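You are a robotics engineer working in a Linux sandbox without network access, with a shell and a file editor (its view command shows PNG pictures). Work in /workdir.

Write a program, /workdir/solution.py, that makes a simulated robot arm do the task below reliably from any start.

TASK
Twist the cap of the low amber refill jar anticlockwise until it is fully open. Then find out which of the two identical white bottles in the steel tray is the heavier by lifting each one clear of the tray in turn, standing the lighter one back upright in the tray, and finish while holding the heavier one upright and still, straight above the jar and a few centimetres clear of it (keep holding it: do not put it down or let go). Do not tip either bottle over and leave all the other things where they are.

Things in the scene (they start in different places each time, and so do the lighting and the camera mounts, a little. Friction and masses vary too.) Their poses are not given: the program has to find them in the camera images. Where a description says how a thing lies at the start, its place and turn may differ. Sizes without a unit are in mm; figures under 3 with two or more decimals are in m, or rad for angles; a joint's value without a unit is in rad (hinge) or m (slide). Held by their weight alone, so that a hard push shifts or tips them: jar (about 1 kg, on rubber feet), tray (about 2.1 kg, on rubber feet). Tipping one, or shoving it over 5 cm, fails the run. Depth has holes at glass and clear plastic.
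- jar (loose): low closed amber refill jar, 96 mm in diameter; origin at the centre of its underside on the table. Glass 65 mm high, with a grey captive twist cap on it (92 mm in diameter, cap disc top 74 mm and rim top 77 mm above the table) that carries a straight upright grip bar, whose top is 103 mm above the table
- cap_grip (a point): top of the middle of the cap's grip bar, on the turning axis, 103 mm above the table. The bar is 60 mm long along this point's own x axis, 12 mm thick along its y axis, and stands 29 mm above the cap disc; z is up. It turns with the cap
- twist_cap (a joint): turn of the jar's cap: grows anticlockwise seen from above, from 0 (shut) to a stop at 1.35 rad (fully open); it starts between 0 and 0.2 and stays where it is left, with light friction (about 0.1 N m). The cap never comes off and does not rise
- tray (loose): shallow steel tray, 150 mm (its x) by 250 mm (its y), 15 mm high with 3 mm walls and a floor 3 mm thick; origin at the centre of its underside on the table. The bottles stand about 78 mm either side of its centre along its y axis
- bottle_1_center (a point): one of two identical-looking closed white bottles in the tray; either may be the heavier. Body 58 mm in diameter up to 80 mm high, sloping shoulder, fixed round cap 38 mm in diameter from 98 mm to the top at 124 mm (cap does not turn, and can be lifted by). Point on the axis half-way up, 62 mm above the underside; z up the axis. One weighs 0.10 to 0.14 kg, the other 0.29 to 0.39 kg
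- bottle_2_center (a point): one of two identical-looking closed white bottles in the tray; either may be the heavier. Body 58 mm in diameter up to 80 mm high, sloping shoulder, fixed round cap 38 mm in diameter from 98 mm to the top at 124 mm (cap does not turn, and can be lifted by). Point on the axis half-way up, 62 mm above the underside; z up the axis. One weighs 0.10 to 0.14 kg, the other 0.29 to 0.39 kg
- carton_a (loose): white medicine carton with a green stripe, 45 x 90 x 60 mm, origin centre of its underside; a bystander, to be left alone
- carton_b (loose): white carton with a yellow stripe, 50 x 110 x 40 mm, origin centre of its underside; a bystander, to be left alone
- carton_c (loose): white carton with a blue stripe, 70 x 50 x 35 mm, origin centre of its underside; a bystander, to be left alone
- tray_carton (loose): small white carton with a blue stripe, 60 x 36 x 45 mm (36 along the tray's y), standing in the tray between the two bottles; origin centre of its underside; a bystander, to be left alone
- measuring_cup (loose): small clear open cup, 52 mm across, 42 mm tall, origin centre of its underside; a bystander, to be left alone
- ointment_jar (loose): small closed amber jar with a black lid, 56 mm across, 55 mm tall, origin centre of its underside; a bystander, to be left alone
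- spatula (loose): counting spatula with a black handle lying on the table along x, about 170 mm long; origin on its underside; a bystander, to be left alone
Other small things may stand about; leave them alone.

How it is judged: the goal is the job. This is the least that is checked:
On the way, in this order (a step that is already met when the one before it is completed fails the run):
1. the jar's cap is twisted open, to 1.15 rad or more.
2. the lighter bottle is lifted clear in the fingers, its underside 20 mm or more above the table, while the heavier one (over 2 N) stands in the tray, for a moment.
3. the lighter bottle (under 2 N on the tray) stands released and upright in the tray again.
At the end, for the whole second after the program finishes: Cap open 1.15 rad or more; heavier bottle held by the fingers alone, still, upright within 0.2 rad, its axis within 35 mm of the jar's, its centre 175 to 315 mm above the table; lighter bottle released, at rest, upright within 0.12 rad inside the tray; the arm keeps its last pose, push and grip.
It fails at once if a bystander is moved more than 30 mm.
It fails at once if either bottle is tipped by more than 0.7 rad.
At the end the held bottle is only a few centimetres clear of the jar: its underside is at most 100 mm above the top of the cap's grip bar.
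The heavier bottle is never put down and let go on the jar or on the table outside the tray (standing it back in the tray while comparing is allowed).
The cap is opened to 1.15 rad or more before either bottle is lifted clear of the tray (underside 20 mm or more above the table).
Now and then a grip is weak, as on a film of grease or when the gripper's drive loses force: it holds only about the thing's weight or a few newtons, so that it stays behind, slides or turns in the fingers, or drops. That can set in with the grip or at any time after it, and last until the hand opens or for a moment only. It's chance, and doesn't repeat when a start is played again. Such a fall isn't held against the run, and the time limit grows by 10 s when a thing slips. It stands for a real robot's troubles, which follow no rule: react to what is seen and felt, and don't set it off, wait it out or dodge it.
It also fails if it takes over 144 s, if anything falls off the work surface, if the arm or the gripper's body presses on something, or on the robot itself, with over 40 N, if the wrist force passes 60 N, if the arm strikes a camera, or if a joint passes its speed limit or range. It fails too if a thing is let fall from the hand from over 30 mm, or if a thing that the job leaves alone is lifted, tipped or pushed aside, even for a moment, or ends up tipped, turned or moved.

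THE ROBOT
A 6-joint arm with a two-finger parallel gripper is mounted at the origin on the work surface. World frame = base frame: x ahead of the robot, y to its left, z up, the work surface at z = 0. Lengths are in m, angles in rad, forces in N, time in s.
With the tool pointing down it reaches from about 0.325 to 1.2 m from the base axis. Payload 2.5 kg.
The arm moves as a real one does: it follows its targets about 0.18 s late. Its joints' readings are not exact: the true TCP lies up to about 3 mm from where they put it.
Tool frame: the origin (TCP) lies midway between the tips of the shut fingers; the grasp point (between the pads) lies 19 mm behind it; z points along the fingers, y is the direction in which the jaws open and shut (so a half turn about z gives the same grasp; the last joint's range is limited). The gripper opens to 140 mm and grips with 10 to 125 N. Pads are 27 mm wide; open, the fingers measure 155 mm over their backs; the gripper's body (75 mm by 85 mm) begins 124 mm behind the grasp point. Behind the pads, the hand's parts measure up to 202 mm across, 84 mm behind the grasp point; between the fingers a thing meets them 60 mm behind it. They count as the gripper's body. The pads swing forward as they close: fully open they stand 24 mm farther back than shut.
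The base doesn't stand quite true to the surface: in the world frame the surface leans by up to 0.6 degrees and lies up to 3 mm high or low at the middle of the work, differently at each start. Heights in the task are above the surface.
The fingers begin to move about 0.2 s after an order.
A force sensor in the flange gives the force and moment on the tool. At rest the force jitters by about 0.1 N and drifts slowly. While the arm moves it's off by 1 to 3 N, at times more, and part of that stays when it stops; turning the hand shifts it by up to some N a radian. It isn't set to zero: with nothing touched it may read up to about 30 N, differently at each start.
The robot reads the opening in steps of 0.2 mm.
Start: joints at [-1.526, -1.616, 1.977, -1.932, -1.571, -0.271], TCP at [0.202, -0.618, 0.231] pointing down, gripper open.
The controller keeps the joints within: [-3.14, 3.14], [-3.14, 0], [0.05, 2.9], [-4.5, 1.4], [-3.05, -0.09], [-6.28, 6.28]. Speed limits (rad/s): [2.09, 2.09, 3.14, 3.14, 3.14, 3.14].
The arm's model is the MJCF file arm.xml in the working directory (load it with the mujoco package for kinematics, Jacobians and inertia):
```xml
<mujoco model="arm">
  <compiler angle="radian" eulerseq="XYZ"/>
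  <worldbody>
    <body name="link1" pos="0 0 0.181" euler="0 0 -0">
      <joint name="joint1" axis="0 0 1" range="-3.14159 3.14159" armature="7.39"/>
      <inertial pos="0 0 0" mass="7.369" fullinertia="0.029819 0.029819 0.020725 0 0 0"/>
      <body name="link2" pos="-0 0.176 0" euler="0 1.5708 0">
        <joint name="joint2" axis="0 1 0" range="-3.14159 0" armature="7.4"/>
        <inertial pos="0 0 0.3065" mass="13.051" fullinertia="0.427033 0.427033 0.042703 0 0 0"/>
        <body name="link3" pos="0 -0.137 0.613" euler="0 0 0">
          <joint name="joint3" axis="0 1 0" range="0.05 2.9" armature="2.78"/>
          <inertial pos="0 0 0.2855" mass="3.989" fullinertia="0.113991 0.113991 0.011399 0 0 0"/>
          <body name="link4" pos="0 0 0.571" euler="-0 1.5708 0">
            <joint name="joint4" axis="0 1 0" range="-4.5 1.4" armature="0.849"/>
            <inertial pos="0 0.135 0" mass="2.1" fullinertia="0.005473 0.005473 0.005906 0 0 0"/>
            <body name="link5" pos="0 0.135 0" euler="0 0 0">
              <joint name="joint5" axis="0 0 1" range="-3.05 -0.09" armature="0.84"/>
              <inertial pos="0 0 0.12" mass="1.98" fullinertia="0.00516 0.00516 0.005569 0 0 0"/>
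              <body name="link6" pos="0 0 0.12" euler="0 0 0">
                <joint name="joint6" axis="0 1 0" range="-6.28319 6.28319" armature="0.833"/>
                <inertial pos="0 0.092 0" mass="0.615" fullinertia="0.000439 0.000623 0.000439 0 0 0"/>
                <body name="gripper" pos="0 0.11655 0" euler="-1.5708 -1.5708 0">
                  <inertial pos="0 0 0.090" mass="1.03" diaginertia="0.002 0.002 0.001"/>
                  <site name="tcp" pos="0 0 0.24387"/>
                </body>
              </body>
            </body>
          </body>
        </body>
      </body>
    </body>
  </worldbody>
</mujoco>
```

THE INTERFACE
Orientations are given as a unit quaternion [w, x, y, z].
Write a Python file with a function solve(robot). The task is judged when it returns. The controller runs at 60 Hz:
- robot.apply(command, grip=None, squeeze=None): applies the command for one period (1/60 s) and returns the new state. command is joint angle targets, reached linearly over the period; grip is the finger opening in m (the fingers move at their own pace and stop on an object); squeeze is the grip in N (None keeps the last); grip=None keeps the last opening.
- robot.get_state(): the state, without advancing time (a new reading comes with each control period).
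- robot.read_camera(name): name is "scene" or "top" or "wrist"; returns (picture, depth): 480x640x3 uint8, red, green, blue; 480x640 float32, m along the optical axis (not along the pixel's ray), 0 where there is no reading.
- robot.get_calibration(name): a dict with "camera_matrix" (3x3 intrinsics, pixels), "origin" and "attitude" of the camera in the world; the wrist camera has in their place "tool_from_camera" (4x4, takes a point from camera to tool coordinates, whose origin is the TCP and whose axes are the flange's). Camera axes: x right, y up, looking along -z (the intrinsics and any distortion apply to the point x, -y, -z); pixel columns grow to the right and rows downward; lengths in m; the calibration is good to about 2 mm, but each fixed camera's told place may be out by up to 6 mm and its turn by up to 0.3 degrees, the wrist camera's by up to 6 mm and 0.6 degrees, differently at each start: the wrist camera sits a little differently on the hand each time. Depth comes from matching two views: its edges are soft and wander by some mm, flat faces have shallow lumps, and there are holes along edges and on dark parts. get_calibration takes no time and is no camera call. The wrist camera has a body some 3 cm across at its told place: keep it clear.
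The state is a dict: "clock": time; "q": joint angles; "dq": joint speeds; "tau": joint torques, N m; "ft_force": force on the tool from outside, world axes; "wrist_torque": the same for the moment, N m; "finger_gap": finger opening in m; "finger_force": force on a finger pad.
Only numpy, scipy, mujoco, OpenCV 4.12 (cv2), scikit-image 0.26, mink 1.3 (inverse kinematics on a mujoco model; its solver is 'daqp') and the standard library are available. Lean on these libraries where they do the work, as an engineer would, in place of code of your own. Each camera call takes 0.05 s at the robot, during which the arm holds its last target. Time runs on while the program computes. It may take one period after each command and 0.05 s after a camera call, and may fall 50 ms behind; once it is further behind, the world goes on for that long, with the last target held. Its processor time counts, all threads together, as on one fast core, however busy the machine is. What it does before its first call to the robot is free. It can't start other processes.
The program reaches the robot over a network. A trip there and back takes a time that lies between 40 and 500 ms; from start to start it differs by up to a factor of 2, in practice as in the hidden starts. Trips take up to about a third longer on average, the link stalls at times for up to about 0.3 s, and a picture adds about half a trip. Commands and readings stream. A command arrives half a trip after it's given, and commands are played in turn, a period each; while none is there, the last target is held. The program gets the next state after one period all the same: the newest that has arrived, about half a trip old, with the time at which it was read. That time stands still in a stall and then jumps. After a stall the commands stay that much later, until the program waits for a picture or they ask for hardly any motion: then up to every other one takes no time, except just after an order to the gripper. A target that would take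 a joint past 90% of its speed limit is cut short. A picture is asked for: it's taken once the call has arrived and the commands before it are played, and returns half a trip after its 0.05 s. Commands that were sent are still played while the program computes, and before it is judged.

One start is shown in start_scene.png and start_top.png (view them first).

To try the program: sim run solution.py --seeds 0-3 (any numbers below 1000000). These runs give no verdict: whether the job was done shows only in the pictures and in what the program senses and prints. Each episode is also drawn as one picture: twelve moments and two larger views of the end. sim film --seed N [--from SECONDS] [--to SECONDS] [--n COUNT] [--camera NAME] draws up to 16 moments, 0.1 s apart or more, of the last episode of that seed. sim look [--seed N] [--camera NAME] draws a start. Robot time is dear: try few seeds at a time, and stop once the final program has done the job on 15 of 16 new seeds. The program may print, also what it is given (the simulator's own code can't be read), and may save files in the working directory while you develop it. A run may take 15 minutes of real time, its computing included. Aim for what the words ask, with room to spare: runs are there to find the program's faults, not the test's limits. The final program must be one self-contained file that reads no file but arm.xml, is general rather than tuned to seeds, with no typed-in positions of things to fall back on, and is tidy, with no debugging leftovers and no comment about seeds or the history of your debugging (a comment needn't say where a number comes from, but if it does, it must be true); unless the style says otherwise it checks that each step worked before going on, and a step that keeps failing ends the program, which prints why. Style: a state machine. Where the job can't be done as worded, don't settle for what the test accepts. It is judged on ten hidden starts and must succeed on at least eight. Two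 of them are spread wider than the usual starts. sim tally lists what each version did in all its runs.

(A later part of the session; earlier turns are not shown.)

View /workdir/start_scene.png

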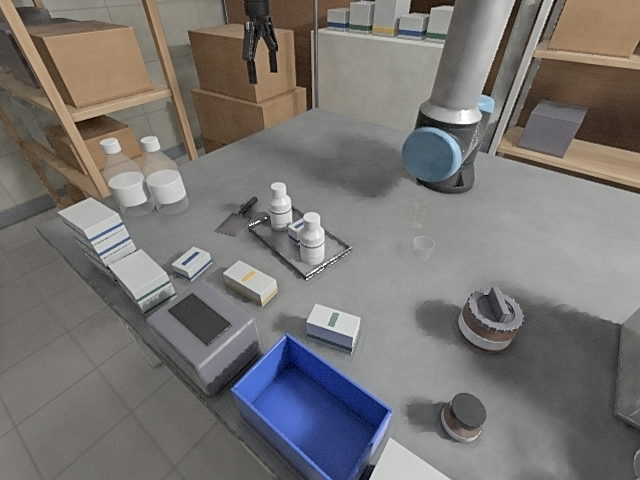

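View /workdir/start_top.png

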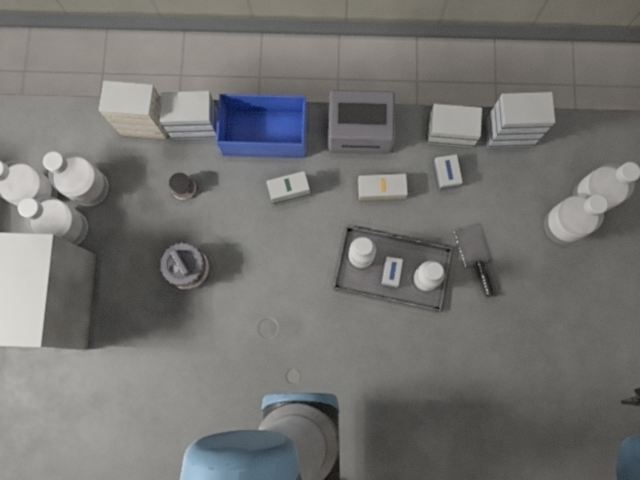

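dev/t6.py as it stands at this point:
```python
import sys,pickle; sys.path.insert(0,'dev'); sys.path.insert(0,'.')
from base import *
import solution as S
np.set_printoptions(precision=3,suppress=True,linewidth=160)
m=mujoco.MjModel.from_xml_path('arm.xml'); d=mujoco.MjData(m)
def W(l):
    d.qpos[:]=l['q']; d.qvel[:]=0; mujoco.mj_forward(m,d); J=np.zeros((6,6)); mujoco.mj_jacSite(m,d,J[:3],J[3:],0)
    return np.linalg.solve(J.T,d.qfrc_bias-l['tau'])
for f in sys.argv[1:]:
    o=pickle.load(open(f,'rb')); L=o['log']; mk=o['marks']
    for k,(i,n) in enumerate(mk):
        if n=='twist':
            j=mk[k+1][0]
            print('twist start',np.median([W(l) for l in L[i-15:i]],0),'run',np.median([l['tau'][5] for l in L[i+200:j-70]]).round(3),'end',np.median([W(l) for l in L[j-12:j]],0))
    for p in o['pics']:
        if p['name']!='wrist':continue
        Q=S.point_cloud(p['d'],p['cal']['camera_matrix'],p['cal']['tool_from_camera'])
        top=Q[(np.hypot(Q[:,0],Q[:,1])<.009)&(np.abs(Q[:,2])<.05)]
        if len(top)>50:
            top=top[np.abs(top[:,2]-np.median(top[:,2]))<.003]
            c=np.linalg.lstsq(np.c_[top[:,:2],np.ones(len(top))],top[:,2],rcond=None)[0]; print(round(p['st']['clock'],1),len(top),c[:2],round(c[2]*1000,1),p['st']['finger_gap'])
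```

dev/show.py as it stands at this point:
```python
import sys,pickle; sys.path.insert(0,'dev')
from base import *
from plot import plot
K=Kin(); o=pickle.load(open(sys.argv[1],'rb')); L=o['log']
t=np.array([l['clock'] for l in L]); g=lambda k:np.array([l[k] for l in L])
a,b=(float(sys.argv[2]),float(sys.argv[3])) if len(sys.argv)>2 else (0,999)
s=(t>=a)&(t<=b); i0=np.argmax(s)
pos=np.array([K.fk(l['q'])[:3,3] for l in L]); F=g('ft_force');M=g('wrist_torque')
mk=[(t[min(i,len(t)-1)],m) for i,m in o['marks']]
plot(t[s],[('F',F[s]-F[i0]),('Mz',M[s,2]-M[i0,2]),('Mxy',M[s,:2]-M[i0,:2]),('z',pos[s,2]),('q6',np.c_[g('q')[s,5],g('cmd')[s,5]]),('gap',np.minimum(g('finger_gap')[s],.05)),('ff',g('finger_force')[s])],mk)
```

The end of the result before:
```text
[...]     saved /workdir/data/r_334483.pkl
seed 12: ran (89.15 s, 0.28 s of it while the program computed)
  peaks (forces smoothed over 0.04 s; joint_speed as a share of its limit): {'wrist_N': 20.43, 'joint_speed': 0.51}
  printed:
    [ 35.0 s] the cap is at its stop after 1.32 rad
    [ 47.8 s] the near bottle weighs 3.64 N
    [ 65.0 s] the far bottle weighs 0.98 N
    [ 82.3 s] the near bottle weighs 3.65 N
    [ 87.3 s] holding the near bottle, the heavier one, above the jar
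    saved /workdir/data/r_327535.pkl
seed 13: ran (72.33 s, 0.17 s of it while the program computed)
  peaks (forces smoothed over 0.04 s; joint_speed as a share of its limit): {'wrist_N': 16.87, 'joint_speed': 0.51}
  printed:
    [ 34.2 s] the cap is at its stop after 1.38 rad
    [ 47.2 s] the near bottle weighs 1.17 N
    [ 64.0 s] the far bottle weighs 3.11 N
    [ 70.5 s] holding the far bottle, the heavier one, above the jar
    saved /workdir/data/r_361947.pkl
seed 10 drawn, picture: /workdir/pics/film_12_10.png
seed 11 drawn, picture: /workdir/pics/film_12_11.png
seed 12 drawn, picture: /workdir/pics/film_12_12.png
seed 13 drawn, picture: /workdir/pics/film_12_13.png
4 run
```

```bash
cd /workdir; python dev/t6.py data/r_335660.pkl data/r_334483.pkl data/r_327535.pkl data/r_361947.pkl | grep twist;python dev/t6.py data/r_335660.pkl; python dev/show.py data/r_335660.pkl 73 82
```

View /workdir/m.png

```text
twist start [-0.998 -0.19  17.016 -0.085 -0.376 -0.022] run -0.087 end [-0.407 -0.734 16.743  0.029 -0.294 -0.304]
twist start [ 1.067 -0.273 16.083  0.116  0.161  0.045] run -0.085 end [ 0.597 -0.852 16.627  0.093  0.193 -0.358]
twist start [ 1.278  0.222 19.511  0.12   0.261 -0.038] run -0.079 end [ 0.695 -0.293 20.219  0.122  0.245 -0.357]
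twist start [-0.701  0.547 16.662 -0.006 -0.285  0.058] run -0.078 end [-0.738 -0.16  17.246 -0.033 -0.251 -0.39 ]
twist start [-0.998 -0.19  17.016 -0.085 -0.376 -0.022] run -0.087 end [-0.407 -0.734 16.743  0.029 -0.294 -0.304]
39.9 755 [-0.007 -0.01 ] -24.0 0.074976
43.9 746 [-0.009  0.001] -23.9 0.037136
56.8 747 [-0.011 -0.009] -23.9 0.074976
61.0 747 [-0.018 -0.006] -23.8 0.03696
73.5 754 [ 0.    -0.004] -23.9 0.074976
77.7 731 [-0.009  0.005] -21.4 0.036784
87.2 747 [-0.014 -0.007] -23.9 0.074976
91.2 749 [-0.008  0.008] -23.8 0.03696
95.2 746 [-0.004 -0.001] -23.5 0.035552
```

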